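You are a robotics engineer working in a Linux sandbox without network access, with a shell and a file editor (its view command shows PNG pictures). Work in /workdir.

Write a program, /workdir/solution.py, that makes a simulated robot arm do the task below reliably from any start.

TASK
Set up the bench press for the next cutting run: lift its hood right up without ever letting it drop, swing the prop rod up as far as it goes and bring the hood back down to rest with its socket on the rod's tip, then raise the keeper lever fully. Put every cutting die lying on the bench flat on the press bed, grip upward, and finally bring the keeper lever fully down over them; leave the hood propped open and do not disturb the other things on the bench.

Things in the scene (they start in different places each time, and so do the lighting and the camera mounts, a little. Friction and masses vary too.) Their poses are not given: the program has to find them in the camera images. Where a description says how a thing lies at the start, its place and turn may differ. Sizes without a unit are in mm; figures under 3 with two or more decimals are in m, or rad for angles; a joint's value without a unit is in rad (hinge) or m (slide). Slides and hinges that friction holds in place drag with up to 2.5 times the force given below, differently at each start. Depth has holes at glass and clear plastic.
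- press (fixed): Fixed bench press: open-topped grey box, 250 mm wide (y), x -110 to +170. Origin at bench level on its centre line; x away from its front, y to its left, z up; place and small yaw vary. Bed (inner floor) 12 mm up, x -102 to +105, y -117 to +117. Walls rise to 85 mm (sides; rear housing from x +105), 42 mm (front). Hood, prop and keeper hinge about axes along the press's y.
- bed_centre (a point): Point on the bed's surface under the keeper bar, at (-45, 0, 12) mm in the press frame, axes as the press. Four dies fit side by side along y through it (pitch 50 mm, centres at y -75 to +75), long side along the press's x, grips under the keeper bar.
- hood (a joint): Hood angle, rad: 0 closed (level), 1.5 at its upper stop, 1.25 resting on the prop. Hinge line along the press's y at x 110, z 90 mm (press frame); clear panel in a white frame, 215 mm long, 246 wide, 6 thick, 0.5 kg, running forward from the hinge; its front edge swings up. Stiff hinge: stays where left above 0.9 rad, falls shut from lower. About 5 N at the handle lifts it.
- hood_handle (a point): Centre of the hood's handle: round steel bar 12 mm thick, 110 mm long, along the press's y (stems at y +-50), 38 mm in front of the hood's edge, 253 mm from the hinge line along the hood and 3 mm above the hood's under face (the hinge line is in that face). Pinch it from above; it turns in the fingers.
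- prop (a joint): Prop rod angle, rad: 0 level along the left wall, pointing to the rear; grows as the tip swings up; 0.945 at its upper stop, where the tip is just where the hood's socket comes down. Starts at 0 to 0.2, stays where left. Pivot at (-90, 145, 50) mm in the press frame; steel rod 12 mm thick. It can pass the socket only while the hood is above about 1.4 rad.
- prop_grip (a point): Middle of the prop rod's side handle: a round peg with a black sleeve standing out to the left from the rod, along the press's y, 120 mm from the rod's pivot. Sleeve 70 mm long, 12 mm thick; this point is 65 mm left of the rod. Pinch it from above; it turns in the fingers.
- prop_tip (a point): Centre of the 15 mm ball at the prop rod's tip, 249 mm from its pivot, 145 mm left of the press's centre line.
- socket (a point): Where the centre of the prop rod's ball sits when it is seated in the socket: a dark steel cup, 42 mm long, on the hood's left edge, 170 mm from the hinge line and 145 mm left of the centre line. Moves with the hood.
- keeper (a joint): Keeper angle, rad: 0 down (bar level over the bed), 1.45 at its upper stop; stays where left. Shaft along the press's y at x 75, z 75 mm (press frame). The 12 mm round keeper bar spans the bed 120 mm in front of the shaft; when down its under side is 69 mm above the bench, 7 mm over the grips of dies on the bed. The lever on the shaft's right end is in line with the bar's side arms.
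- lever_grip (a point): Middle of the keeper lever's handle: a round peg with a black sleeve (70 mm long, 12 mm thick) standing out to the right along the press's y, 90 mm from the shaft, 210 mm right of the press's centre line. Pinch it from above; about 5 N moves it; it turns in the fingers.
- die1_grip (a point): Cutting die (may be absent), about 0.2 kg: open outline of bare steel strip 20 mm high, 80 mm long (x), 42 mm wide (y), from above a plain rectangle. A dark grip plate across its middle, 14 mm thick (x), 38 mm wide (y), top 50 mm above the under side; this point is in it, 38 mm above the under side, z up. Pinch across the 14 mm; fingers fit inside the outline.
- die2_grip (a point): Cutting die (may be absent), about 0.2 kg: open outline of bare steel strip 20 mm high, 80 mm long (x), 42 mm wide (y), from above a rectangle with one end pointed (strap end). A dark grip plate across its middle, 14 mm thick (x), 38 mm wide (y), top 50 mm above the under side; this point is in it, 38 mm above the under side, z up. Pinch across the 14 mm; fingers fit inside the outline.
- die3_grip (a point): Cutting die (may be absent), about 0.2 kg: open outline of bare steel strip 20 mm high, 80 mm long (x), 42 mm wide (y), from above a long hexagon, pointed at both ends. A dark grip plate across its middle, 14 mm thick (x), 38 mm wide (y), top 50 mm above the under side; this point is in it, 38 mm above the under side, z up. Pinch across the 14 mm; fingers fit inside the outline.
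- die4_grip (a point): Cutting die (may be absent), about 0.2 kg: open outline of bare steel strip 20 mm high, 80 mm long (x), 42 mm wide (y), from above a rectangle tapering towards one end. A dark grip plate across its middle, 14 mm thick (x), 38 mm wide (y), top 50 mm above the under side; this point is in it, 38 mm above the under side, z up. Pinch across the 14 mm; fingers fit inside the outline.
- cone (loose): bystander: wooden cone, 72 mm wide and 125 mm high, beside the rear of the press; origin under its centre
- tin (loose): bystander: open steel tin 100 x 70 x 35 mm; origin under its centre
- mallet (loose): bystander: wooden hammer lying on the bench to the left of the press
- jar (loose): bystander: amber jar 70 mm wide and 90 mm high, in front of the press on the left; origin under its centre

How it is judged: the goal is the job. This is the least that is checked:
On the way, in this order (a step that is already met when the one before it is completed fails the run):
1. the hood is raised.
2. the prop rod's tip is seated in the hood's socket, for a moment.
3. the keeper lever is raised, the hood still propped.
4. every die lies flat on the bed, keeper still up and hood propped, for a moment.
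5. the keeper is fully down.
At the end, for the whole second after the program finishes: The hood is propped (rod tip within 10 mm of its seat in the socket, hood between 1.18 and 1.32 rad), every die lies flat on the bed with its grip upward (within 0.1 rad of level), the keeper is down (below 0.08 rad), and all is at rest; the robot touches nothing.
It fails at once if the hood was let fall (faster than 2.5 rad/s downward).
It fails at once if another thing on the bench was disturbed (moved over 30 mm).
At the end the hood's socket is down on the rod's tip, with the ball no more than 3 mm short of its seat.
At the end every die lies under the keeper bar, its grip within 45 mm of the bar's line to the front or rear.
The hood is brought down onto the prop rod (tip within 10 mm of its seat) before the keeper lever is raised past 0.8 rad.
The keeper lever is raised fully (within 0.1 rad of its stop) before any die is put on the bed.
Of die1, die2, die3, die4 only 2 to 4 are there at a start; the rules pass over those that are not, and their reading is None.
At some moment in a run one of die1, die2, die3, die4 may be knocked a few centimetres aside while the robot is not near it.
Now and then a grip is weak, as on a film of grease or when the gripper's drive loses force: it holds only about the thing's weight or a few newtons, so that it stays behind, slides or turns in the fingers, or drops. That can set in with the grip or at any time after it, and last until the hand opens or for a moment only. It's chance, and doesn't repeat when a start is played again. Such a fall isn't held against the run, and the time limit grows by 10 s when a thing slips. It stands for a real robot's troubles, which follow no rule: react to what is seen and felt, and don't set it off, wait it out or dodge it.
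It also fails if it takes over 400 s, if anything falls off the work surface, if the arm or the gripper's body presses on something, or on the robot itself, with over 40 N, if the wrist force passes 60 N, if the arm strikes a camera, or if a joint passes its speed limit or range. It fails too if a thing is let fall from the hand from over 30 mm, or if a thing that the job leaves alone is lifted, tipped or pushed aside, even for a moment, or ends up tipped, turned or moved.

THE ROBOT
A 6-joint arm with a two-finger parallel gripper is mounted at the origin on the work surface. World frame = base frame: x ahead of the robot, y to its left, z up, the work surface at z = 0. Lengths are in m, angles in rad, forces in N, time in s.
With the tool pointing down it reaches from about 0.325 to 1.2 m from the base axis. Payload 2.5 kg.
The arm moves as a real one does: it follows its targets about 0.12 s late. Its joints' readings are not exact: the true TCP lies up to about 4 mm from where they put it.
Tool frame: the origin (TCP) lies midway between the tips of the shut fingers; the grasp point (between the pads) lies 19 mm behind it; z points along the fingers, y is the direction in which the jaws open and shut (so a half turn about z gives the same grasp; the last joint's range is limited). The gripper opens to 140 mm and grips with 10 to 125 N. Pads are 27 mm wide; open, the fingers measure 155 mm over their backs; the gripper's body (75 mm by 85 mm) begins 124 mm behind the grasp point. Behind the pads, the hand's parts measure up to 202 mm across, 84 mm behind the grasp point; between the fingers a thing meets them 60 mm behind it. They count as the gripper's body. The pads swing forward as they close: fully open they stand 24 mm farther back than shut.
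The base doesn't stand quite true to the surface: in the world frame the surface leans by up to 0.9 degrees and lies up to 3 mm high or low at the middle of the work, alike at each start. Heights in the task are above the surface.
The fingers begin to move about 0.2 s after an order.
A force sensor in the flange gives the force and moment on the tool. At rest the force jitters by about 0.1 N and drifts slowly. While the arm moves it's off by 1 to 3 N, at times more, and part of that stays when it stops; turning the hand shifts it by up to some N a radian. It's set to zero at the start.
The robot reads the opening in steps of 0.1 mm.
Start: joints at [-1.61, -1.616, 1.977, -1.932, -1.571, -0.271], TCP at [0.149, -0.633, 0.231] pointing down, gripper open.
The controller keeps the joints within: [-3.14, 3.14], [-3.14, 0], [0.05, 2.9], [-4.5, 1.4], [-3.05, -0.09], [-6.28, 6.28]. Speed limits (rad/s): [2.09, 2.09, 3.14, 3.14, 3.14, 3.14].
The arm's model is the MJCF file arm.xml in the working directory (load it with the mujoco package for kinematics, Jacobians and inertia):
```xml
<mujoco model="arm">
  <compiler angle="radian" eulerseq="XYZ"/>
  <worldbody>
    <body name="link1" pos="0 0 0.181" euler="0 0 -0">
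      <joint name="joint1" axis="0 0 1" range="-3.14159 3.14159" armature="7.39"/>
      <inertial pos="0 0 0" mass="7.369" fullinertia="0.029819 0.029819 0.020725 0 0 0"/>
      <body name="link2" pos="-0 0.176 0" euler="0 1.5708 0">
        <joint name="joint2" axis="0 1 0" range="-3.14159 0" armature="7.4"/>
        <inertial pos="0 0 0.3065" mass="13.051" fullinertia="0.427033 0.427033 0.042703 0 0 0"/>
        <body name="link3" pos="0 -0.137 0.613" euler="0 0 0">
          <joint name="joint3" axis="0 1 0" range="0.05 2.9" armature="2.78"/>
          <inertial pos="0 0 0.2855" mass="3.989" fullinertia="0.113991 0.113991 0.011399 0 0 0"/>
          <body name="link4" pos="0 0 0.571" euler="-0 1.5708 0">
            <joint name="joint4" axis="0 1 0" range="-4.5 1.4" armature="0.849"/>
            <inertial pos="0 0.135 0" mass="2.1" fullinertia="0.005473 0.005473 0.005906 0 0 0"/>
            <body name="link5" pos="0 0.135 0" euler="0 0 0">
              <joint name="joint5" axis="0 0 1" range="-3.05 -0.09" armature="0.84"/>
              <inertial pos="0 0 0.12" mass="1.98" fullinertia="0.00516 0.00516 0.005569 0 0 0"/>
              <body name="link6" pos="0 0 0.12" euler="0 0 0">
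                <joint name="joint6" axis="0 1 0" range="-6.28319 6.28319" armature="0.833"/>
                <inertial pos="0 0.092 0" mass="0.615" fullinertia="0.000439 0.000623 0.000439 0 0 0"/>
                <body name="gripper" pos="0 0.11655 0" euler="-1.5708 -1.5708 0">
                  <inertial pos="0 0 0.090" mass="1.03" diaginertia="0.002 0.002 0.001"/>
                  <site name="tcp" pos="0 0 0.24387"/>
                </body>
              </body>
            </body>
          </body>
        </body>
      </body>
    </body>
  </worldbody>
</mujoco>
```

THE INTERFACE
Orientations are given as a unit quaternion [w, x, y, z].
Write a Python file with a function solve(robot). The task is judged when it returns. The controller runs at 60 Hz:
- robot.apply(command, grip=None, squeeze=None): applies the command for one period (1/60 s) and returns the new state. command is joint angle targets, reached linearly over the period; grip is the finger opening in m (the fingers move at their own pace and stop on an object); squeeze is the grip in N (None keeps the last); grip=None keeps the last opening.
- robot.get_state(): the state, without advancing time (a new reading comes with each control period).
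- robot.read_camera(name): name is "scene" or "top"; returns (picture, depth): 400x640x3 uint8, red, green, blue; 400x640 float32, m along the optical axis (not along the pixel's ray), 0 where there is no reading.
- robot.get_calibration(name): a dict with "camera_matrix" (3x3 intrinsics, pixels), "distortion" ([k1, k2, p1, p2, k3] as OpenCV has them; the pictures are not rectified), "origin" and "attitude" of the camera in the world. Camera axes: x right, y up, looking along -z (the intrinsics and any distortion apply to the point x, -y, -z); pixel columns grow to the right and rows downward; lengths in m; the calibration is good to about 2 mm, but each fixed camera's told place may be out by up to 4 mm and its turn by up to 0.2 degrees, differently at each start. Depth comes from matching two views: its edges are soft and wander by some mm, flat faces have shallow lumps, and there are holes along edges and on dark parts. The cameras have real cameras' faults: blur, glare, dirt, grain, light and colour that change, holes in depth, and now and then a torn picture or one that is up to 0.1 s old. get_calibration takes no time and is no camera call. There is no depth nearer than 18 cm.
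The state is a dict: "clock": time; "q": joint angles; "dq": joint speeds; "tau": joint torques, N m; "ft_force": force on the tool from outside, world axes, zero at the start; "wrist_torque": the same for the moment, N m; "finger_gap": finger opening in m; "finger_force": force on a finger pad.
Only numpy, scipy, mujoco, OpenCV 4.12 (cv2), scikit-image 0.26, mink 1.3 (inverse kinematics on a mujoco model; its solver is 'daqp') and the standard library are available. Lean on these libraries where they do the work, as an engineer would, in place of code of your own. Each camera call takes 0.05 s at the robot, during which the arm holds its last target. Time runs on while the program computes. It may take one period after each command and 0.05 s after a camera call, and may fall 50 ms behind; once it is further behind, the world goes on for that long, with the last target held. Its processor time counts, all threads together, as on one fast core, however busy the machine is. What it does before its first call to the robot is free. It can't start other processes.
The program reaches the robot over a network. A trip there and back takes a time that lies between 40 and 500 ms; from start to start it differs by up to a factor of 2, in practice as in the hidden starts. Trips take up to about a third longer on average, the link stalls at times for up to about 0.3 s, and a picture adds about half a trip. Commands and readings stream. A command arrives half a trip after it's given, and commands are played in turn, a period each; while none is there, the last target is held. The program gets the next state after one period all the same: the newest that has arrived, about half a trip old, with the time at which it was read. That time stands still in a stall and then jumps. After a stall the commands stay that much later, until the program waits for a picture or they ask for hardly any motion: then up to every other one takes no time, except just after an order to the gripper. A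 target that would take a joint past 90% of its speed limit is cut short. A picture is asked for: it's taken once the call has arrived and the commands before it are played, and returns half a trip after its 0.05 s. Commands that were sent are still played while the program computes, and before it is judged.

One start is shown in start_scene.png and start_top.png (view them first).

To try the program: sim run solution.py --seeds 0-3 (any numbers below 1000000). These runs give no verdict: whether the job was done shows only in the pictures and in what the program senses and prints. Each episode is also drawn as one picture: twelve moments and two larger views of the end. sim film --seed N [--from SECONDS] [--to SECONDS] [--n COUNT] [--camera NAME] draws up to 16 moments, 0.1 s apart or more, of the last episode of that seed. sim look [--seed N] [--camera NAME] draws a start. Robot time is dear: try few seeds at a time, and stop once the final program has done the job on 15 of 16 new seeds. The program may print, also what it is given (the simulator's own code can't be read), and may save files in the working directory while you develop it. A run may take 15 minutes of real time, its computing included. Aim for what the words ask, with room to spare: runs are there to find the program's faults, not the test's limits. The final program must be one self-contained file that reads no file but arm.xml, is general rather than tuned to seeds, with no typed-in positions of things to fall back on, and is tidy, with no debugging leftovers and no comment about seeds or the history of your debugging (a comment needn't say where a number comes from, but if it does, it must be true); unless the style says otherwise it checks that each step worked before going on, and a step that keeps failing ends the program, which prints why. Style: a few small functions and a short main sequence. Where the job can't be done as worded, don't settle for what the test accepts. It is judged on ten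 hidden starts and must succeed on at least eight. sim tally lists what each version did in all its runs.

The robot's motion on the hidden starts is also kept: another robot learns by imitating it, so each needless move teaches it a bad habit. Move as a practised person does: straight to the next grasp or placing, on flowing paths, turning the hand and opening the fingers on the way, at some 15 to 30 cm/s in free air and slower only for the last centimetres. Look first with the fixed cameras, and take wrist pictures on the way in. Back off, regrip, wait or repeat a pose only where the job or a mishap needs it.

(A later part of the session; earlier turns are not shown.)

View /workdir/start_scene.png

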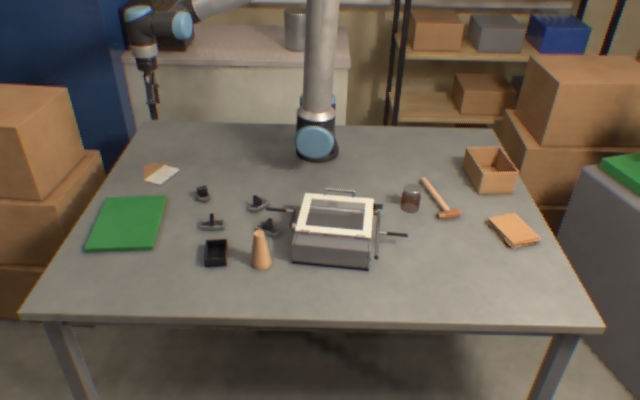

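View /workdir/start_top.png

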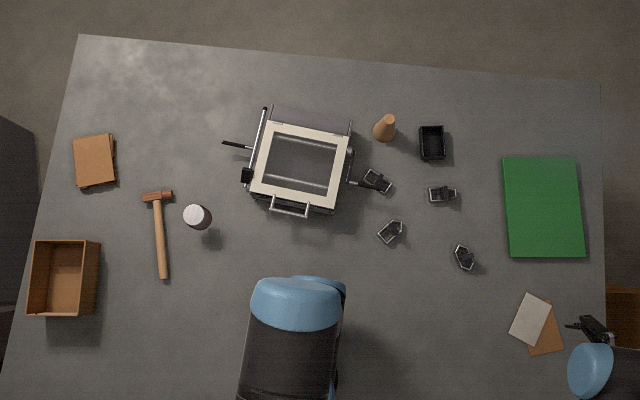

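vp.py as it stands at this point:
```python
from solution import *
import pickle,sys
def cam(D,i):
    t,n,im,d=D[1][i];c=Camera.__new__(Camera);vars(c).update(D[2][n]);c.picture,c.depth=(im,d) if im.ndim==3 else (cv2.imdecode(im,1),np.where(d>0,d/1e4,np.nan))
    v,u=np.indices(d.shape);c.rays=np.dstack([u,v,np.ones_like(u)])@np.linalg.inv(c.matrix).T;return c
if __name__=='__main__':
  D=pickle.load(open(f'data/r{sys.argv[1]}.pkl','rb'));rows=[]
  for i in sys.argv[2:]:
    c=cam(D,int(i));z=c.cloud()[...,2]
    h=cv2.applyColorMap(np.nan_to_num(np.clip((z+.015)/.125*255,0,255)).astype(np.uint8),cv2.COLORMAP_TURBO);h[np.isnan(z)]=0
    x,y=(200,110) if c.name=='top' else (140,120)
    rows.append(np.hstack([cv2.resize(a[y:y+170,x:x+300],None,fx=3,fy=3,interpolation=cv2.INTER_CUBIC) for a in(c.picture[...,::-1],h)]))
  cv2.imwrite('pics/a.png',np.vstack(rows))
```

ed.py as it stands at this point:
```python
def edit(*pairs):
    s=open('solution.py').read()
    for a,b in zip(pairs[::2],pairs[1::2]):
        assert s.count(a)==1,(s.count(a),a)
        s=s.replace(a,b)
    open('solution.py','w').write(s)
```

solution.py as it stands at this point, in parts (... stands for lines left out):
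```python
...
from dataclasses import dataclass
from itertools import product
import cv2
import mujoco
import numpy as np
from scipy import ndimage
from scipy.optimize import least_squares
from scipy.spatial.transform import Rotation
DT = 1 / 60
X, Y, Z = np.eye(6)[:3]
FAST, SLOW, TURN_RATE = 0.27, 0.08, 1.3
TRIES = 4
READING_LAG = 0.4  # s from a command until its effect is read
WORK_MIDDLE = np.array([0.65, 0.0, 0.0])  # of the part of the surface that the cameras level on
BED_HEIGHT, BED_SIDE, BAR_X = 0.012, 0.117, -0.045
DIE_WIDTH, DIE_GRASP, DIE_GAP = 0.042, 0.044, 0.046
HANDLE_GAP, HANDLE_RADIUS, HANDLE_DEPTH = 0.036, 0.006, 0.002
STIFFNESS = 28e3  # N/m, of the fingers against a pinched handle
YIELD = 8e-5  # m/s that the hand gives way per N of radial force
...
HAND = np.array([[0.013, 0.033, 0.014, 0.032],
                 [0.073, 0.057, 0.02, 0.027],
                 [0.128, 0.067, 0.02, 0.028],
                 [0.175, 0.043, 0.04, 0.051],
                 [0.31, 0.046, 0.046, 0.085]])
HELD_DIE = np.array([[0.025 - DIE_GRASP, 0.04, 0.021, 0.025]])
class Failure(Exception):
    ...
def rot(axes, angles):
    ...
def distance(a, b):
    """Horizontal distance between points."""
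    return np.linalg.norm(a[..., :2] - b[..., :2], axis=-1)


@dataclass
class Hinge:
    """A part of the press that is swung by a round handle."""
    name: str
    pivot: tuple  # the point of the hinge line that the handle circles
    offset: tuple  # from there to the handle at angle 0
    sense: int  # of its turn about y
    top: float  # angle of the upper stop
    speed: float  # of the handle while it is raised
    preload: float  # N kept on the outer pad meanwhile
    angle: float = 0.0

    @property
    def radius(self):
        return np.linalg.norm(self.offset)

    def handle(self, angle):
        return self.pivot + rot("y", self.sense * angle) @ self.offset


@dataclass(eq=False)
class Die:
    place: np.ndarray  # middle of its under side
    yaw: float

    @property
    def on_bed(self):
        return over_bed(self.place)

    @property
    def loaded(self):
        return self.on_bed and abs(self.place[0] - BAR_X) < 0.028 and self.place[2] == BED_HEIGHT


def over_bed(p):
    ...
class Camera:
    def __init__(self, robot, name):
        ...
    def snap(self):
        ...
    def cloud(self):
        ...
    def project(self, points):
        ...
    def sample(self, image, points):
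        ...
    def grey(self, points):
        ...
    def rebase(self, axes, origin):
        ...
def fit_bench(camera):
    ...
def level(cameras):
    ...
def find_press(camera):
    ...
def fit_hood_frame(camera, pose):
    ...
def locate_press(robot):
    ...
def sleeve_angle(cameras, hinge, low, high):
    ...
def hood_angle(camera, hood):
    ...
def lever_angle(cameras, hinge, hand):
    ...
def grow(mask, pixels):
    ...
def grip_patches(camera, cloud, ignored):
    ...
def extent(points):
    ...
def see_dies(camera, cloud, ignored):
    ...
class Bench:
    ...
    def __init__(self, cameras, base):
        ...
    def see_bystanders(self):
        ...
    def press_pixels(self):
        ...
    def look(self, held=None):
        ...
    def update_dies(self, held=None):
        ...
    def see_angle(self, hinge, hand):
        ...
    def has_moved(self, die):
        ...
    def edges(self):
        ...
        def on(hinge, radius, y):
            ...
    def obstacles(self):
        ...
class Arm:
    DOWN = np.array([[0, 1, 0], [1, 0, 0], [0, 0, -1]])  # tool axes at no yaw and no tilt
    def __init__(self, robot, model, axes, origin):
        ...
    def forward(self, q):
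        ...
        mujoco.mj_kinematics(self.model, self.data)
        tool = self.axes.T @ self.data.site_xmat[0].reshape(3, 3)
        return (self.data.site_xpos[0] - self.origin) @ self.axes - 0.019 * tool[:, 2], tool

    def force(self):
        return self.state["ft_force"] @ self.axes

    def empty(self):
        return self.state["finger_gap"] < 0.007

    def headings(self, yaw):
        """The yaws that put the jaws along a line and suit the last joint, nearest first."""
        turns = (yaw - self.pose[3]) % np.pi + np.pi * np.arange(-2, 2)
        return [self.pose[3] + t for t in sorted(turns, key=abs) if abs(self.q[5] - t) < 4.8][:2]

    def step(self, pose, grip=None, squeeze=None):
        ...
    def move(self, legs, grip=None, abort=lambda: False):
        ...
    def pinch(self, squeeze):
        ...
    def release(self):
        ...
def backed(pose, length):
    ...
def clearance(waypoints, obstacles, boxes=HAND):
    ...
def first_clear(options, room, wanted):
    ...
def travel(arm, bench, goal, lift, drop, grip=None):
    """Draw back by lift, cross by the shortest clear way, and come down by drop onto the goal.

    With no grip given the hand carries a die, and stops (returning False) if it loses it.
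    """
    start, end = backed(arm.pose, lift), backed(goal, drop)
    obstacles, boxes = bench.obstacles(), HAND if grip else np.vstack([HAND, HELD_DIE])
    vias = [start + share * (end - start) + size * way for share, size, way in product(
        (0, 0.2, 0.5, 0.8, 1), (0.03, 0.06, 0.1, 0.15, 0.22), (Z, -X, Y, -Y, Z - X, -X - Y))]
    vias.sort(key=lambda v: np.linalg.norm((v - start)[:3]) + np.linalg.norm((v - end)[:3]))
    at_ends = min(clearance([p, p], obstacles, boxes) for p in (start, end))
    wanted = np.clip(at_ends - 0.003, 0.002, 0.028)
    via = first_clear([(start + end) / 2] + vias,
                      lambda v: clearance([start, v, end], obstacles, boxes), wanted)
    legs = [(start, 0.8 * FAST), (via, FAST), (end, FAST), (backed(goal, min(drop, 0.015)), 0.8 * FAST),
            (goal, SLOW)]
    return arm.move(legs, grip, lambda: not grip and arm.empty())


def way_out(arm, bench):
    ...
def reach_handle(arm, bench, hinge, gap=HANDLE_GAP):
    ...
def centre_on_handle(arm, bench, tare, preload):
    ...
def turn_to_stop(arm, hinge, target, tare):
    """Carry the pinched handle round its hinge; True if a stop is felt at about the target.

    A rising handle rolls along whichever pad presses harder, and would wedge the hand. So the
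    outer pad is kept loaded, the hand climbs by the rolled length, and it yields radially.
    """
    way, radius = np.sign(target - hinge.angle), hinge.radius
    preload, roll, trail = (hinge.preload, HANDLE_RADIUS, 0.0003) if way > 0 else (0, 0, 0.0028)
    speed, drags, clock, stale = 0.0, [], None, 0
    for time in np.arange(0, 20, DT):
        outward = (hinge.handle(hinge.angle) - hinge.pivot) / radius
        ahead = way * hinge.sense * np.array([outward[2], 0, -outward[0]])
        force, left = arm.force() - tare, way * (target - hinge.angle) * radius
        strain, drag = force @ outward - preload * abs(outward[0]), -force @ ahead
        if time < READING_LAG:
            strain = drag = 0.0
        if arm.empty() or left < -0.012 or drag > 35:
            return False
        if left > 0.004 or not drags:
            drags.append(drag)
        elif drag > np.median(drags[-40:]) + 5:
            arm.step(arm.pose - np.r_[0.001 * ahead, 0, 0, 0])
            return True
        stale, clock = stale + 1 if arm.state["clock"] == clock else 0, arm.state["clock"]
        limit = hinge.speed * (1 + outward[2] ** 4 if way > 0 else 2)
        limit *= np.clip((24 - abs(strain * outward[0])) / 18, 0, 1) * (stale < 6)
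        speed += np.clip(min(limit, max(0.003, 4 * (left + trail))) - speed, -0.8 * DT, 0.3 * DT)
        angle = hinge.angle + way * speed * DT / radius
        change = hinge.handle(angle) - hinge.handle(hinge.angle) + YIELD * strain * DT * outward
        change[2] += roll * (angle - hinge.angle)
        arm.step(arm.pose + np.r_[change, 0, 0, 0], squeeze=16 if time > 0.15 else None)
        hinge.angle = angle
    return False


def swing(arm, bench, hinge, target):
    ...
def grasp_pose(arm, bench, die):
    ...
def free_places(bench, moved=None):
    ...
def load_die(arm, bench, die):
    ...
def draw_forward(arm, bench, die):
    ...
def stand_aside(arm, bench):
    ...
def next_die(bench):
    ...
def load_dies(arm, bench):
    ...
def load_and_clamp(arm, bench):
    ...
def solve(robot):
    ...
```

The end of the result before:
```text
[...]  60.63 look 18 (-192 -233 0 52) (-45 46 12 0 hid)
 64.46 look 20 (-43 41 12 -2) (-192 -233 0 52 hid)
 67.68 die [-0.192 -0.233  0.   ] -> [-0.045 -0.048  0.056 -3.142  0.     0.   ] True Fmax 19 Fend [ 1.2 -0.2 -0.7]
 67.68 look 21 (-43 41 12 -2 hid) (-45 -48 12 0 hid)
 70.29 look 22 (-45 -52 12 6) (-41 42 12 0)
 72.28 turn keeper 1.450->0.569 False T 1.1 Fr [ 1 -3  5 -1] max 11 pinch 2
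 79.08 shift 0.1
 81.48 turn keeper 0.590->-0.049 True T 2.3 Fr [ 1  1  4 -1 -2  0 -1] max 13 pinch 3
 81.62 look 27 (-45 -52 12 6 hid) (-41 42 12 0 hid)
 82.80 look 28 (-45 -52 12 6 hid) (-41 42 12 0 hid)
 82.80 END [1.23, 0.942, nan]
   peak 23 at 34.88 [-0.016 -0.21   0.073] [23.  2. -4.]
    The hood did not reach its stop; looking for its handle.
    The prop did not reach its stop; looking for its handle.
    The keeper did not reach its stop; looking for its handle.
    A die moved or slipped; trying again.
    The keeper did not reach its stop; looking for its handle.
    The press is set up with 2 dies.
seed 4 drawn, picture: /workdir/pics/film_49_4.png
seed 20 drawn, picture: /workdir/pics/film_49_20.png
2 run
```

```bash
cd /workdir; cat > by.py <<'E'
from vp import *
def diff(s):
  D=pickle.load(open(f'data/r{s}.pkl','rb'));a,b=cam(D,0),cam(D,len(D[1])-2)
  g=lambda c:(lambda x:x/np.median(x)*120)(c.picture[60:290,130:500].mean(2))
  return np.dstack([g(a),g(b),g(b)]).clip(0,255).astype(np.uint8),D
if __name__=='__main__':
  im,D=diff(4);cv2.imwrite('pics/a.png',cv2.resize(im,None,fx=4,fy=4,interpolation=cv2.INTER_CUBIC))
  p=cam(D,0).cloud();p=p[(p[...,2]>.08)&(p[...,2]<.11)&(p[...,1]>.175)&(p[...,1]<.45)&(abs(p[...,0])<.3)];print(p.mean(0),p.min(0),p.max(0))
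E
python by.py
```

View /workdir/pics/a.png

```text
[-0.06711467  0.26784169  0.08782642] [-0.2996632   0.22233916  0.08022905] [-0.01375327  0.44070399  0.09753326]
```

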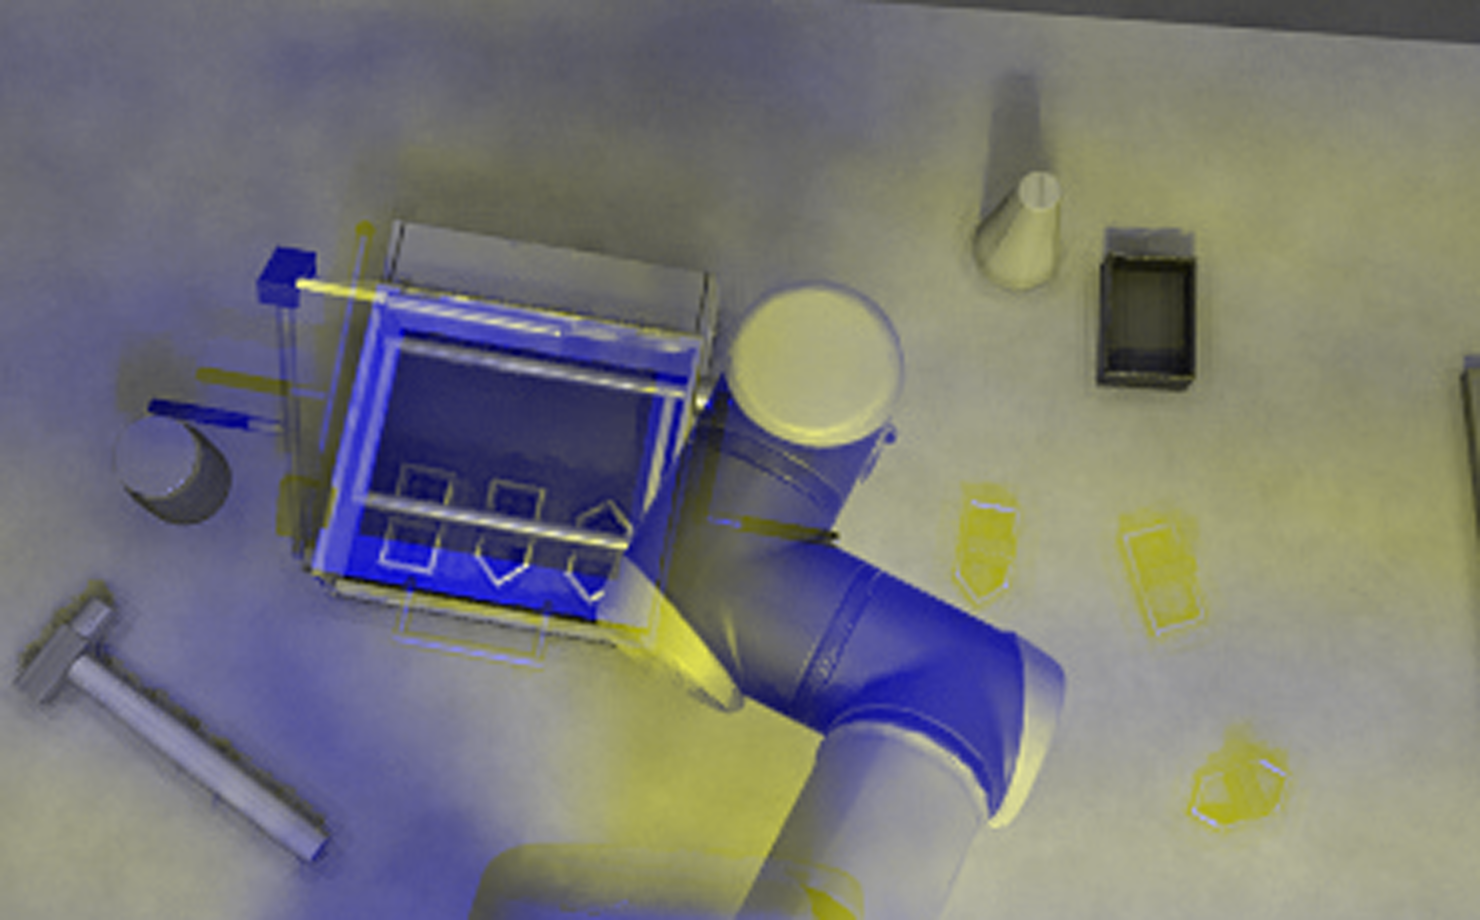

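```bash
cd /workdir; python - <<'E'
from ed import edit
s=open('solution.py').read()
def between(a,b): return s[s.index(a):s.index(b)]
edit(between("    legs = [(start","    return arm.move(legs"),'''    speed = FAST * np.clip(clearance([start, via, end], obstacles, boxes) / 0.024, 0.5, 1)
    legs = [(start, 0.8 * speed), (via, speed), (end, speed),
            (backed(goal, min(drop, 0.015)), 0.8 * speed), (goal, SLOW)]
''',
"""    preload, roll, trail = (""","""    # trail: how far the handle tends to lag the hand by the end of the swing
    preload, roll, trail = (""",
"""    return the_placeholder""" if 0 else "    def empty(self):\n",'''    def empty(self):
        """True if the fingers have shut on nothing."""
''',
"    def loaded(self):\n",'''    def loaded(self):
        """Flat on the bed, with its grip by the keeper bar's line."""
''')
E
python t6.py | grep -E "FAIL|tight|^1[0-9][0-9]"; cat solution.py; awk 'length>104' solution.py
```

```text
   tight False [ 0.126 -0.187  0.   ] 1.12 tilt -0.16 0.028 -3 -2
   FAIL False [ 0.042 -0.176  0.   ] 2.979683139304583 [ 0.205 -0.251  0.088]
   tight False [ 0.07  -0.187  0.   ] 0.36 tilt -0.8 0.028 9 -1
   tight False [ 0.076 -0.188  0.   ] 3.04 tilt -0.8 0.028 3 3
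   tight False [ 0.099 -0.188  0.   ] 0.84 tilt -0.32 0.083 5 5
   tight True [ 0.126 -0.273  0.   ] 2.47 tilt 0.32 0.083 18 1
   tight False [ 0.132 -0.252  0.   ] 1.82 tilt 0.0 0.028 6 7
   tight False [-0.122 -0.178  0.   ] 1.79 tilt -0.16 0.028 15 9
   tight False [ 0.07  -0.269  0.   ] 1.59 tilt 0.32 0.028 5 5
   tight False [ 0.095 -0.21   0.   ] 1.01 tilt -0.32 0.028 9 9
136 [0.99  0.681 0.897 0.882 0.789 1.782] [-1.608 -2.381  1.659 -2.704 -1.884 -0.999] [ 0.539 -1.131  2.684 -1.304 -0.836  4.802]
"""Set up the bench press: prop the hood, raise the keeper, load the dies, lower the keeper.

Once the press is found, everything is in its frame. A hand pose is (x, y, z, yaw, tilt, pitch):
the grasp point, the heading of the jaws' axis, and the hand's lean about and along that axis.
"""
from dataclasses import dataclass
from itertools import product

import cv2
import mujoco
import numpy as np
from scipy import ndimage
from scipy.optimize import least_squares
from scipy.spatial.transform import Rotation

DT = 1 / 60
X, Y, Z = np.eye(6)[:3]
FAST, SLOW, TURN_RATE = 0.27, 0.08, 1.3
TRIES = 4
READING_LAG = 0.4  # s from a command until its effect is read

WORK_MIDDLE = np.array([0.65, 0.0, 0.0])  # of the part of the surface that the cameras level on
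BED_HEIGHT, BED_SIDE, BAR_X = 0.012, 0.117, -0.045
DIE_WIDTH, DIE_GRASP, DIE_GAP = 0.042, 0.044, 0.046
HANDLE_GAP, HANDLE_RADIUS, HANDLE_DEPTH = 0.036, 0.006, 0.002
STIFFNESS = 28e3  # N/m, of the fingers against a pinched handle
YIELD = 8e-5  # m/s that the hand gives way per N of radial force

# Boxes about the hand's axis: centre height over the grasp point, then half sizes
# along the jaws' axis, across it, and in height.
HAND = np.array([[0.013, 0.033, 0.014, 0.032],
                 [0.073, 0.057, 0.02, 0.027],
                 [0.128, 0.067, 0.02, 0.028],
                 [0.175, 0.043, 0.04, 0.051],
                 [0.31, 0.046, 0.046, 0.085]])
HELD_DIE = np.array([[0.025 - DIE_GRASP, 0.04, 0.021, 0.025]])


class Failure(Exception):
    """A step of the job cannot be completed."""


def rot(axes, angles):
    return Rotation.from_euler(axes, angles).as_matrix()


def distance(a, b):
    """Horizontal distance between points."""
    return np.linalg.norm(a[..., :2] - b[..., :2], axis=-1)


@dataclass
class Hinge:
    """A part of the press that is swung by a round handle."""
    name: str
    pivot: tuple  # the point of the hinge line that the handle circles
    offset: tuple  # from there to the handle at angle 0
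    sense: int  # of its turn about y
    top: float  # angle of the upper stop
    speed: float  # of the handle while it is raised
    preload: float  # N kept on the outer pad meanwhile
    angle: float = 0.0

    @property
    def radius(self):
        return np.linalg.norm(self.offset)

    def handle(self, angle):
        return self.pivot + rot("y", self.sense * angle) @ self.offset


@dataclass(eq=False)
class Die:
    place: np.ndarray  # middle of its under side
    yaw: float

    @property
    def on_bed(self):
        return over_bed(self.place)

    @property
    def loaded(self):
        """Flat on the bed, with its grip by the keeper bar's line."""
        return self.on_bed and abs(self.place[0] - BAR_X) < 0.028 and self.place[2] == BED_HEIGHT


def over_bed(p):
    return (abs(p[..., 0]) < 0.096) & (abs(p[..., 1]) < 0.111)


# ---------------------------------------------------------------- seeing

class Camera:
    def __init__(self, robot, name):
        calibration = robot.get_calibration(name)
        self.robot, self.name, self.depth_scale = robot, name, 1.0
        self.matrix, self.origin = calibration["camera_matrix"], np.array(calibration["origin"])
        attitude = Rotation.from_quat(calibration["attitude"], scalar_first=True)
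        self.axes = attitude.as_matrix() * [1, -1, -1]
        self.snap()
        v, u = np.indices(self.depth.shape)
        self.rays = np.dstack([u, v, np.ones_like(u)]) @ np.linalg.inv(self.matrix).T

    def snap(self):
        self.picture, depth = self.robot.read_camera(self.name)
        self.depth = np.where(depth > 0, depth, np.nan)

    def cloud(self):
        return self.rays @ (self.depth_scale * self.axes.T) * self.depth[..., None] + self.origin

    def project(self, points):
        p = (points - self.origin) @ self.axes @ self.matrix.T
        return p[..., :2] / p[..., 2:]

    def sample(self, image, points):
        """Values of an image where the points appear in it."""
        pixels = np.moveaxis(self.project(points), -1, 0)[::-1]
        return ndimage.map_coordinates(image, pixels, output=float, order=1)

    def grey(self, points):
        return self.sample(cv2.cvtColor(self.picture, cv2.COLOR_RGB2GRAY), points)

    def rebase(self, axes, origin):
        self.axes, self.origin = axes.T @ self.axes, axes.T @ (self.origin - origin)


def fit_bench(camera):
    """The bench's lean (a rotation vector) and height, as one camera sees them."""
    p = camera.cloud()[::2, ::2] - WORK_MIDDLE
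    p = p[(abs(p) < [0.35, 0.55, 0.03]).all(-1)]
    terms, keep = np.c_[p[:, :2], np.ones(len(p))], np.ones(len(p), bool)
    for _ in range(4):
        plane = np.linalg.lstsq(terms[keep], p[keep, 2], rcond=None)[0]
        error = p[:, 2] - terms @ plane
        keep = abs(error) < 2.5 * error[keep].std()
    return np.array([plane[1], -plane[0], 0]), plane[2]


def level(cameras):
    """Make the bench the plane z = 0 for each camera, and return its axes in the world."""
    leans = [fit_bench(camera)[0] for camera in cameras]
    for camera, lean in zip(cameras, leans):
        camera.axes = Rotation.from_rotvec(np.mean(leans, 0) - lean).as_matrix() @ camera.axes
    axes = Rotation.from_rotvec(np.mean(leans, 0)).as_matrix()
    for camera in cameras:
        camera.rebase(axes, WORK_MIDDLE - axes @ WORK_MIDDLE)
        camera.depth_scale = camera.origin[2] / (camera.origin[2] - fit_bench(camera)[1])
    return axes


def find_press(camera):
    """Rough (x, y, yaw) of the shut press: a box of its size, whose clear panel has no depth."""
    x, y = np.mgrid[0.25:1.2:0.004, -0.6:0.6:0.004]
    z = camera.cloud()[..., 2]
    lid = (np.isnan(z) | (abs(z - 0.09) < 0.02)).astype(np.uint8)
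    plan = (camera.sample(lid, np.dstack([x, y, np.full_like(x, 0.09)])) > 0.5).astype(np.uint8)
    disc = cv2.getStructuringElement(cv2.MORPH_ELLIPSE, (31, 31))
    labels, count = ndimage.label(cv2.morphologyEx(cv2.medianBlur(plan, 3), cv2.MORPH_OPEN, disc))
    for label in range(1, count + 1):
        centre, size, turn = cv2.minAreaRect(np.dstack([x, y])[labels == label].astype(np.float32))
        if np.allclose(sorted(size), (0.25, 0.275), atol=0.025):
            yaw = np.radians((turn + 45) % 90 - 45)
            return np.r_[centre, yaw] - rot("z", yaw) @ [0.03, 0, 0]
    return None


def fit_hood_frame(camera, pose):
    """Refine the press's pose on the edges of the hood's white frame; None if they do not fit."""
    points, normals = [], []
    for (half, to_white), side, along in product(
            [((0.1075, 0.123), -1), ((0.0785, 0.094), 1)],
            np.array([(1, 0), (-1, 0), (0, 1), (0, -1)]), np.linspace(-0.8, 0.8, 20)):
        points.append([*((side + along * side[::-1]) * half + (0.0037, 0)), 0.095])
        normals.append([*(to_white * side), 0])
    points, normals = np.array(points), np.array(normals)
    terms = np.c_[normals[:, :2], np.cross(points, normals)[:, 2]]
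    for span in (0.018, 0.008, 0.005):
        axes, steps = rot("z", pose[2]), np.arange(-span, span, 0.0005)
        lines = (points[:, None] + normals[:, None] * steps[:, None]) @ axes.T + [*pose[:2], 0]
        slope = ndimage.gaussian_filter1d(camera.grey(lines), 4, order=1, mode="nearest")
        edges = steps[slope.argmax(1)]
        fit = least_squares(lambda s: terms @ s - edges, np.zeros(3), loss="soft_l1", f_scale=1e-3)
        pose = pose + axes @ fit.x
    return pose if np.median(abs(fit.fun)) < 0.002 else None


def locate_press(robot):
    """Both cameras, set in the press frame, and that frame's axes and origin in the world."""
    for _ in range(TRIES):
        cameras = Camera(robot, "top"), Camera(robot, "scene")
        bench, rough = level(cameras), find_press(cameras[0])
        if rough is None:
            continue
        top, scene = (fit_hood_frame(camera, rough) for camera in cameras)
        if top is None or scene is None or (abs(top - scene) > [0.025, 0.015, 0.02]).any():
            continue
        for camera, pose in zip(cameras, (top, scene)):
            camera.rebase(rot("z", pose[2]), [*pose[:2], 0])
        x, y, yaw = top + (scene - top) * [0, 0.5, 0.25]  # the slanting view says little about x
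        return cameras, bench @ rot("z", yaw), WORK_MIDDLE + bench @ ([x, y, 0] - WORK_MIDDLE)
    raise Failure("the press was not found in the pictures")


def sleeve_angle(cameras, hinge, low, high):
    """The angle in a range at which the handle's black sleeve shows best as a dark line."""
    angles = np.arange(max(low, 0), min(high, hinge.top), 0.004)
    lines = np.array([hinge.handle(a) for a in angles])[:, None] + np.linspace(-Y, Y, 15)[:, :3] * 0.028
    score = 0
    for camera in cameras:
        aside = np.cross(camera.origin - hinge.pivot, Y[:3])
        aside *= 0.001 / np.linalg.norm(aside)
        shade = [np.log(camera.grey(lines + mm * aside).mean(1) + 20) for mm in (-9, -3, 3, 9)]
        contrast = np.dot([1, -1, -1, 1], shade)
        score = score + contrast / max(contrast.max(), 0.1)
    return angles[ndimage.gaussian_filter1d(score, 3, mode="nearest").argmax()]


def hood_angle(camera, hood):
    """The hood's angle, from the depth of the outer face of its frame; None if that is hidden."""
    x, y, z = np.moveaxis(camera.cloud() - hood.pivot, -1, 0)
    sides = (abs(abs(y) - 0.108) < 0.008) & (abs(np.hypot(x, z) - 0.16) < 0.045) & (z > -0.01)
    if sides.sum() < 30:
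        return None
    angle = np.median(np.arctan2(z, -x)[sides]) - 0.006 / 0.16
    return min(angle, hood.top) if angle > 0.2 else 0.0


def lever_angle(cameras, hinge, hand):
    """The prop's or keeper's angle, from depth points on its handle's circle; None if hidden."""
    p = np.concatenate([camera.cloud().reshape(-1, 3) for camera in cameras])
    p = p[abs(p[:, 1] - hinge.pivot[1]) < 0.035]
    p = p[(distance(p, hand) > 0.08) | (p[:, 2] < hand[2] - 0.03)]
    angles = np.arange(0, hinge.top + 0.01, 0.01)
    votes = [np.exp(-((p - hinge.handle(a))[:, ::2] ** 2).sum(1) / 0.012 ** 2).sum() for a in angles]
    angle = angles[np.argmax(votes)]
    return sleeve_angle(cameras, hinge, angle - 0.12, angle + 0.12) if max(votes) > 20 else None


def grow(mask, pixels):
    return cv2.dilate(mask.astype(np.uint8), np.ones((2 * pixels + 1,) * 2, np.uint8)) > 0


def grip_patches(camera, cloud, ignored):
    """Point sets of the free-standing, colourless patches at the height of a die's grip."""
    x, y, z = np.moveaxis(cloud, -1, 0)
    bed = over_bed(cloud)
    height = z - BED_HEIGHT * bed
    press = (abs(x - 0.03) < 0.148) & (abs(y - 0.06) < 0.195)
    grips = (height > 0.03) & (height < 0.066) & (bed | ~press) & ~ignored
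    crowded = grow((height > 0.075) & ~press & ~ignored, 4) | grow((height > 0.1) & ~ignored, 5)
    white = np.median(camera.picture[::8, ::8][abs(height[::8, ::8]) < 0.01], axis=0)
    labels, _ = ndimage.label(grips, np.ones((3, 3)))
    for label, box in enumerate(ndimage.find_objects(labels), 1):
        patch = labels[box] == label
        if 28 <= patch.sum() <= 320 and not crowded[box][patch].any():
            colour = camera.picture[box][patch].mean(0) / white
            if np.ptp(colour) < 0.25 * colour.max() + 0.03:
                yield cloud[box][patch]


def extent(points):
    """Width and length of an oblong patch, and the directions of the two as columns."""
    spread, axes = np.linalg.eigh(np.cov(points[:, :2].T))
    return *np.sqrt(12 * spread), axes


def see_dies(camera, cloud, ignored):
    """The dies in view. On the bed the grips of touching dies run together, and are split."""
    dies = []
    for patch in grip_patches(camera, cloud, ignored):
        _, length, axes = extent(patch)
        floor = BED_HEIGHT * over_bed(patch.mean(0))
        count = max(1, round(length / 0.041)) if floor else 1
        for p in np.array_split(patch[np.argsort(patch[:, :2] @ axes[:, 1])], count):
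            width, length, axes = extent(p)
            rise = np.percentile(p[:, 2], 80) - floor - 0.048
            if len(p) >= 28 and rise > -0.009 and 0.009 < width < 0.028 and 0.024 < length < 0.059:
                centre = p.mean(0) + 0.004 * (p.mean(0) - camera.origin)  # only near faces are seen
                place = np.r_[centre[:2], floor + (rise if rise > 0.01 else 0)]
                dies.append(Die(place, np.arctan2(axes[1, 0], axes[0, 0])))
    return dies


class Bench:
    """What is known of the press, the dies and the things that stand in the hand's way."""

    def __init__(self, cameras, base):
        self.top, self.scene = cameras
        self.base = base
        self.hood = Hinge("hood", (0.11, 0, 0.09), (-0.253, 0, 0.003), 1, 1.5, 0.12, 0.5)
        self.prop = Hinge("prop", (-0.09, 0.21, 0.05), (0.12, 0, 0), -1, 0.945, 0.055, 5)
        self.keeper = Hinge("keeper", (0.075, -0.21, 0.075), (-0.09, 0, 0), 1, 1.45, 0.04, 4)
        for hinge in (self.prop, self.keeper):
            hinge.angle = sleeve_angle([self.scene], hinge, 0, 0.22)
        self.shift = 0.0  # along x, from where the press was seen to where it was felt
        self.dies, self.count = [], 0
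        self.update_dies()
        self.bystanders = self.see_bystanders()

    def see_bystanders(self):
        """Points on the things beside the press that are tall enough to meet the hand."""
        p = self.top.cloud()[~self.press_pixels()]
        p = p[(abs(p - [0, 0.02, 0.11]) < [0.35, 0.6, 0.035]).all(1) & (abs(p[:, 1] - 0.02) > 0.155)]
        cells, counts = np.unique(np.round(p / 0.014) * 0.014, axis=0, return_counts=True)
        return [[x, y, z] for x, y, top in cells[counts > 3] for z in (0.07, top)]

    def press_pixels(self):
        """Where the top camera sees the press's edges, whose blurred depth can look like a grip."""
        lines = self.top.project(self.edges()).round().astype(np.int32)
        return cv2.polylines(np.zeros(self.top.depth.shape, np.uint8), lines, False, 1, 7) > 0

    def look(self, held=None):
        self.top.snap()
        self.update_dies(held)

    def update_dies(self, held=None):
        """Take the dies from the top camera's picture, remembering those hidden or held."""
        cloud = self.top.cloud()
        dies = see_dies(self.top, cloud, self.press_pixels() | (distance(cloud, self.base) < 0.28))
< truncated lines 331-412 >
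...(yaw - self.pose[3]) % np.pi + np.pi * np.arange(-2, 2)
        return [self.pose[3] + t for t in sorted(turns, key=abs) if abs(self.q[5] - t) < 4.8][:2]

    def step(self, pose, grip=None, squeeze=None):
        """Command a nearby pose for one period."""
        goal, jacobian = rot("ZXY", pose[3:]) @ self.DOWN, np.zeros((6, 6))
        for _ in range(2):
            point, tool = self.forward(self.q)
            mujoco.mj_comPos(self.model, self.data)
            mujoco.mj_jacSite(self.model, self.data, jacobian[:3], jacobian[3:], 0)
            error = np.array([pose[:3] - point, Rotation.from_matrix(goal @ tool.T).as_rotvec()])
            self.q = self.q + np.linalg.solve(jacobian, (error @ self.axes.T).ravel())
        self.pose, self.state = pose, self.robot.apply(self.q, grip, squeeze)

    def move(self, legs, grip=None, abort=lambda: False):
        """Flow through (pose, speed) legs with rounded corners; brake if abort() says so."""
        path = [self.pose]
        for pose, speed in legs:
            change = pose - path[-1]
            time = max(np.linalg.norm(change[:3]) / speed, abs(change[3:]).max() / TURN_RATE)
            path.extend(np.linspace(path[-1], pose, int(time / DT) + 2)[1:])
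        window = np.hanning(31)
        path = ndimage.convolve1d(np.pad(path, ((13, 14), (0, 0)), "edge"),
                                  window / window.sum(), axis=0, mode="nearest")
        for i, pose in enumerate(path):
            self.step(pose, grip)
            if abort():
                for at in i + np.cumsum(np.linspace(1, 0, 14)):
                    self.step(np.array([np.interp(at, range(len(path)), c) for c in path.T]))
                return False
        return True

    def pinch(self, squeeze):
        """Close the fingers; True if they stop on something."""
        for _ in range(120):
            self.step(self.pose, 0.0, squeeze)
            if self.empty() or self.state["finger_force"] > 0.6 * squeeze:
                break
        for _ in range(4):
            self.step(self.pose)
        return not self.empty()

    def release(self):
        for _ in range(8):
            self.step(self.pose, HANDLE_GAP)


def backed(pose, length):
    """A pose drawn back along the fingers."""
    return pose + np.r_[rot("ZXY", pose[3:])[:, 2] * length, 0, 0, 0]


def clearance(waypoints, obstacles, boxes=HAND):
    """Least distance from the hand to the obstacles along straight legs."""
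    poses = np.vstack([np.linspace(a, b, int(np.linalg.norm((b - a)[:3]) / 0.025) + 2)
                       for a, b in zip(waypoints, waypoints[1:])])
    p = ((obstacles - poses[:, None, :3]) @ rot("ZXY", poses[:, 3:])).reshape(-1, 3)
    p = p[(abs(p[:, 0]) < 0.11) & (abs(p[:, 1]) < 0.09)]
    outside = abs(p[:, None] - boxes[:, :1] * Z[:3]) - boxes[:, 1:]
    return (np.linalg.norm(outside.clip(0), axis=-1) + outside.max(-1).clip(None, 0)).min(initial=1)


def first_clear(options, room, wanted):
    """The first option that has the wanted room, or else the one with the most."""
    rooms = []
    for option in options:
        rooms.append(room(option))
        if rooms[-1] >= wanted:
            return option
    if max(rooms) < 0:
        raise Failure("there is no room for the hand")
    return options[np.argmax(rooms)]


def travel(arm, bench, goal, lift, drop, grip=None):
    """Draw back by lift, cross by the shortest clear way, and come down by drop onto the goal.

    With no grip given the hand carries a die, and stops (returning False) if it loses it.
    """
    start, end = backed(arm.pose, lift), backed(goal, drop)
    obstacles, boxes = bench.obstacles(), HAND if grip else np.vstack([HAND, HELD_DIE])
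    vias = [start + share * (end - start) + size * way for share, size, way in product(
        (0, 0.2, 0.5, 0.8, 1), (0.03, 0.06, 0.1, 0.15, 0.22), (Z, -X, Y, -Y, Z - X, -X - Y))]
    vias.sort(key=lambda v: np.linalg.norm((v - start)[:3]) + np.linalg.norm((v - end)[:3]))
    at_ends = min(clearance([p, p], obstacles, boxes) for p in (start, end))
    wanted = np.clip(at_ends - 0.003, 0.002, 0.028)
    via = first_clear([(start + end) / 2] + vias,
                      lambda v: clearance([start, v, end], obstacles, boxes), wanted)
    speed = FAST * np.clip(clearance([start, via, end], obstacles, boxes) / 0.024, 0.5, 1)
    legs = [(start, 0.8 * speed), (via, speed), (end, speed),
            (backed(goal, min(drop, 0.015)), 0.8 * speed), (goal, SLOW)]
    return arm.move(legs, grip, lambda: not grip and arm.empty())


def way_out(arm, bench):
    """How far the open hand draws back, off a handle or from low down, before it moves across."""
    at_handle = any(np.linalg.norm(hinge.handle(hinge.angle) - arm.pose[:3]) < 0.04
                    for hinge in (bench.hood, bench.prop, bench.keeper))
    return max(0.055 * at_handle, 0.135 - arm.pose[2])


# ---------------------------------------------------------------- the hinges

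def reach_handle(arm, bench, hinge, gap=HANDLE_GAP):
    goal = np.r_[hinge.handle(hinge.angle), arm.headings(0)[0], 0, 0]
    goal += bench.shift * X - HANDLE_DEPTH * Z
    if not np.allclose(goal, arm.pose):
        travel(arm, bench, goal, way_out(arm, bench), 0.055, gap)


def centre_on_handle(arm, bench, tare, preload):
    """Shift along the jaws until the pinched handle presses on the hand with just the preload."""
    push = (arm.force() - tare)[0]
    slack = max(0.0, arm.state["finger_gap"] - 0.0113)
    deflection = arm.forward(arm.state["q"])[0][0] - arm.pose[0]
    shift = deflection + push / STIFFNESS + np.sign(push) * slack / 2
    bench.shift += shift
    goal = arm.pose + (shift - preload / STIFFNESS) * X
    for pose in np.linspace(arm.pose, goal, 12):
        arm.step(pose)


def turn_to_stop(arm, hinge, target, tare):
    """Carry the pinched handle round its hinge; True if a stop is felt at about the target.

    A rising handle rolls along whichever pad presses harder, and would wedge the hand. So the
    outer pad is kept loaded, the hand climbs by the rolled length, and it yields radially.
    """
    way, radius = np.sign(target - hinge.angle), hinge.radius
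    # trail: how far the handle tends to lag the hand by the end of the swing
    preload, roll, trail = (hinge.preload, HANDLE_RADIUS, 0.0003) if way > 0 else (0, 0, 0.0028)
    speed, drags, clock, stale = 0.0, [], None, 0
    for time in np.arange(0, 20, DT):
        outward = (hinge.handle(hinge.angle) - hinge.pivot) / radius
        ahead = way * hinge.sense * np.array([outward[2], 0, -outward[0]])
        force, left = arm.force() - tare, way * (target - hinge.angle) * radius
        strain, drag = force @ outward - preload * abs(outward[0]), -force @ ahead
        if time < READING_LAG:
            strain = drag = 0.0
        if arm.empty() or left < -0.012 or drag > 35:
            return False
        if left > 0.004 or not drags:
            drags.append(drag)
        elif drag > np.median(drags[-40:]) + 5:
            arm.step(arm.pose - np.r_[0.001 * ahead, 0, 0, 0])
            return True
        stale, clock = stale + 1 if arm.state["clock"] == clock else 0, arm.state["clock"]
        limit = hinge.speed * (1 + outward[2] ** 4 if way > 0 else 2)
        limit *= np.clip((24 - abs(strain * outward[0])) / 18, 0, 1) * (stale < 6)
        speed += np.clip(min(limit, max(0.003, 4 * (left + trail))) - speed, -0.8 * DT, 0.3 * DT)
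        angle = hinge.angle + way * speed * DT / radius
        change = hinge.handle(angle) - hinge.handle(hinge.angle) + YIELD * strain * DT * outward
        change[2] += roll * (angle - hinge.angle)
        arm.step(arm.pose + np.r_[change, 0, 0, 0], squeeze=16 if time > 0.15 else None)
        hinge.angle = angle
    return False


def swing(arm, bench, hinge, target):
    """Swing a hinge against its stop at the target angle, regripping if the handle slips."""
    for attempt in range(TRIES):
        reach_handle(arm, bench, hinge, 0.06 if attempt and hinge.angle > 0.3 else HANDLE_GAP)
        tare = arm.force()
        held = arm.pinch(10)
        if held and hinge.angle < 0.8:
            centre_on_handle(arm, bench, tare, -hinge.sense * hinge.preload * (target > hinge.angle))
        done = held and turn_to_stop(arm, hinge, target, tare)
        if hinge is bench.hood and held and 0 < hinge.angle < 1 and not arm.empty():
            turn_to_stop(arm, hinge, 0.0, tare)  # let go this low, the hood would fall
        arm.release()
        if done:
            hinge.angle = target
            return
        print(f"The {hinge.name} did not reach its stop; looking for its handle.")
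        arm.move([(backed(arm.pose, 0.07), FAST)])
        angle = bench.see_angle(hinge, arm.pose)
        if angle is None:
            stand_aside(arm, bench)
            angle = bench.see_angle(hinge, arm.pose)
        if angle is None:
            raise Failure(f"the {hinge.name}'s handle cannot be seen")
        hinge.angle = angle
    raise Failure(f"the {hinge.name} could not be swung to {target} rad")


# ---------------------------------------------------------------- the dies

def grasp_pose(arm, bench, die):
    """A pinch on the die's grip, leaning only as far as the things around it demand."""
    obstacles, yaw = bench.obstacles(), arm.headings(die.yaw)[0]
    poses = [np.r_[die.place, yaw, tilt, 0] + (DIE_GRASP + 0.008 * abs(tilt)) * Z
             for tilt in sorted(np.linspace(-0.8, 0.8, 11), key=abs)]
    return first_clear(poses, lambda p: clearance([p, backed(p, 0.08)], obstacles), 0.013)


def free_places(bench, moved=None):
    """Evenly spread y along the keeper bar for the dies still to be placed, as far as they fit."""
    lying = sorted((d for d in bench.dies if d.on_bed and d is not moved), key=lambda d: -d.place[1])
    edges = [BED_SIDE]
    for die in lying:
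        half = DIE_WIDTH / 2 * abs(np.cos(die.yaw)) + 0.047 * max(0, abs(np.sin(die.yaw)) - 0.2)
        edges += [die.place[1] + half, die.place[1] - half]
    left, right = np.reshape(edges + [-BED_SIDE], (-1, 2)).T
    counts = np.zeros(len(left), int)
    for _ in range(max(1, bench.count - len(lying))):
        gaps = (left - right - (counts + 1) * DIE_WIDTH) / (counts + 2)
        counts[gaps.argmax()] += gaps.max() > 0.005
    return [y for a, b, n in zip(left, right, counts)
            for y in np.linspace(a + DIE_WIDTH / 2, b - DIE_WIDTH / 2, n + 2)[1:-1]]


def load_die(arm, bench, die):
    """Take a die to a free place under the keeper bar; False if it has moved, or is lost."""
    grasp = grasp_pose(arm, bench, die) + bench.shift * X
    travel(arm, bench, backed(grasp, 0.06), way_out(arm, bench), 0.02, DIE_GAP)
    if not die.on_bed and bench.has_moved(die):
        stand_aside(arm, bench)
        return False
    arm.move([(backed(grasp, 0.012), FAST), (grasp, SLOW)])
    arm.step(arm.pose, 0.0, 13)
    bench.look(held=die)
    height = BED_HEIGHT + grasp[2] - die.place[2]
    places = [np.r_[BAR_X + bench.shift, y, height, yaw, grasp[4:]]
              for y in free_places(bench, die) for yaw in arm.headings(0)]
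    done = arm.pinch(13) and arm.state["finger_gap"] < 0.02 and bool(places)
    if arm.empty():
        bench.dies.remove(die)
    if done:
        obstacles = bench.obstacles()
        place = first_clear(places, lambda p: clearance([p, backed(p, 0.1)], obstacles), 0.012)
        done = travel(arm, bench, place, 0.105 if die.on_bed else 0.08, 0.105)
    arm.release()
    if done:
        die.place, die.yaw = np.array([BAR_X, place[1], BED_HEIGHT]), 0.0
    return done


def draw_forward(arm, bench, die):
    """Slide a die from the back of the bed to the bar, the open hand leaning clear of the hood."""
    obstacles, yaw = bench.obstacles(), arm.headings(0)[0]
    poses = [np.r_[die.place[:2], 0.054 + 0.025 * lean, yaw, 0, -lean * np.cos(yaw)]
             for lean in (0.1, 0.2, 0.3, 0.4, 0.5)]
    pose = first_clear(poses, lambda p: clearance([p, backed(p, 0.08)], obstacles), 0.012)
    travel(arm, bench, pose + bench.shift * X, way_out(arm, bench), 0.08, DIE_GAP)
    slack = (DIE_GAP / 2 - 0.007) * X
    end = arm.pose + (BAR_X - die.place[0]) * X - slack
    arm.move([(end, SLOW)])
    arm.move([(end + slack, SLOW)])
    die.place[0] = BAR_X


def stand_aside(arm, bench):
    """Take the arm out of the top camera's view of the dies' side of the bench."""
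    goal = np.array([-0.1, 0.07, 0.2, arm.headings(0)[0], 0, 0])
    travel(arm, bench, goal, way_out(arm, bench), 0.0, DIE_GAP)


def next_die(bench):
    """Look, and return the die to move next, or None if all the known dies are loaded."""
    bench.look()
    waiting = [die for die in bench.dies if not die.loaded]
    if waiting and not any(die.on_bed for die in waiting) and not free_places(bench):
        return max((d for d in bench.dies if d.loaded), key=lambda d: len(free_places(bench, d)))
    return min(waiting, key=lambda die: abs(die.place[1]), default=None)


def load_dies(arm, bench):
    """Load every die, and check the bed once the hand is back at the keeper lever."""
    searches = 0
    for _ in range(bench.count + 3 * TRIES):
        die = next_die(bench)
        if die is None and (searches or len(bench.dies) >= bench.count):
            reach_handle(arm, bench, bench.keeper)
            die = next_die(bench)
        if die is None and len(bench.dies) >= bench.count:
            return
        if die is None:
            searches += 1
            if searches == TRIES:
                raise Failure("a die is nowhere to be seen with its grip upward")
            stand_aside(arm, bench)
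        elif die.on_bed and die.place[0] > BAR_X + 0.015:
            draw_forward(arm, bench, die)
        elif not load_die(arm, bench, die):
            print("A die moved or slipped; trying again.")
    raise Failure("not every die could be put on the bed")


def load_and_clamp(arm, bench):
    """Raise the keeper, load the dies and lower it; again if a die has left the bar meanwhile."""
    for _ in range(TRIES):
        swing(arm, bench, bench.keeper, bench.keeper.top)
        load_dies(arm, bench)
        swing(arm, bench, bench.keeper, 0.0)
        bench.look()
        if all(die.on_bed and abs(die.place[0] - BAR_X) < 0.038 for die in bench.dies):
            return
    raise Failure("the dies do not stay under the keeper bar")


def solve(robot):
    cv2.setNumThreads(1)
    model = mujoco.MjModel.from_xml_path("arm.xml")
    try:
        cameras, axes, origin = locate_press(robot)
        arm, bench = Arm(robot, model, axes, origin), Bench(cameras, -origin @ axes)
        swing(arm, bench, bench.hood, bench.hood.top)
        swing(arm, bench, bench.prop, bench.prop.top)
        bench.look()
        swing(arm, bench, bench.hood, 1.25)
        load_and_clamp(arm, bench)
        arm.move([(backed(arm.pose, 0.07), FAST)])
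        print(f"The press is set up with {len(bench.dies)} dies.")
    except Failure as failure:
        print(f"Stopped: {failure}.")
```

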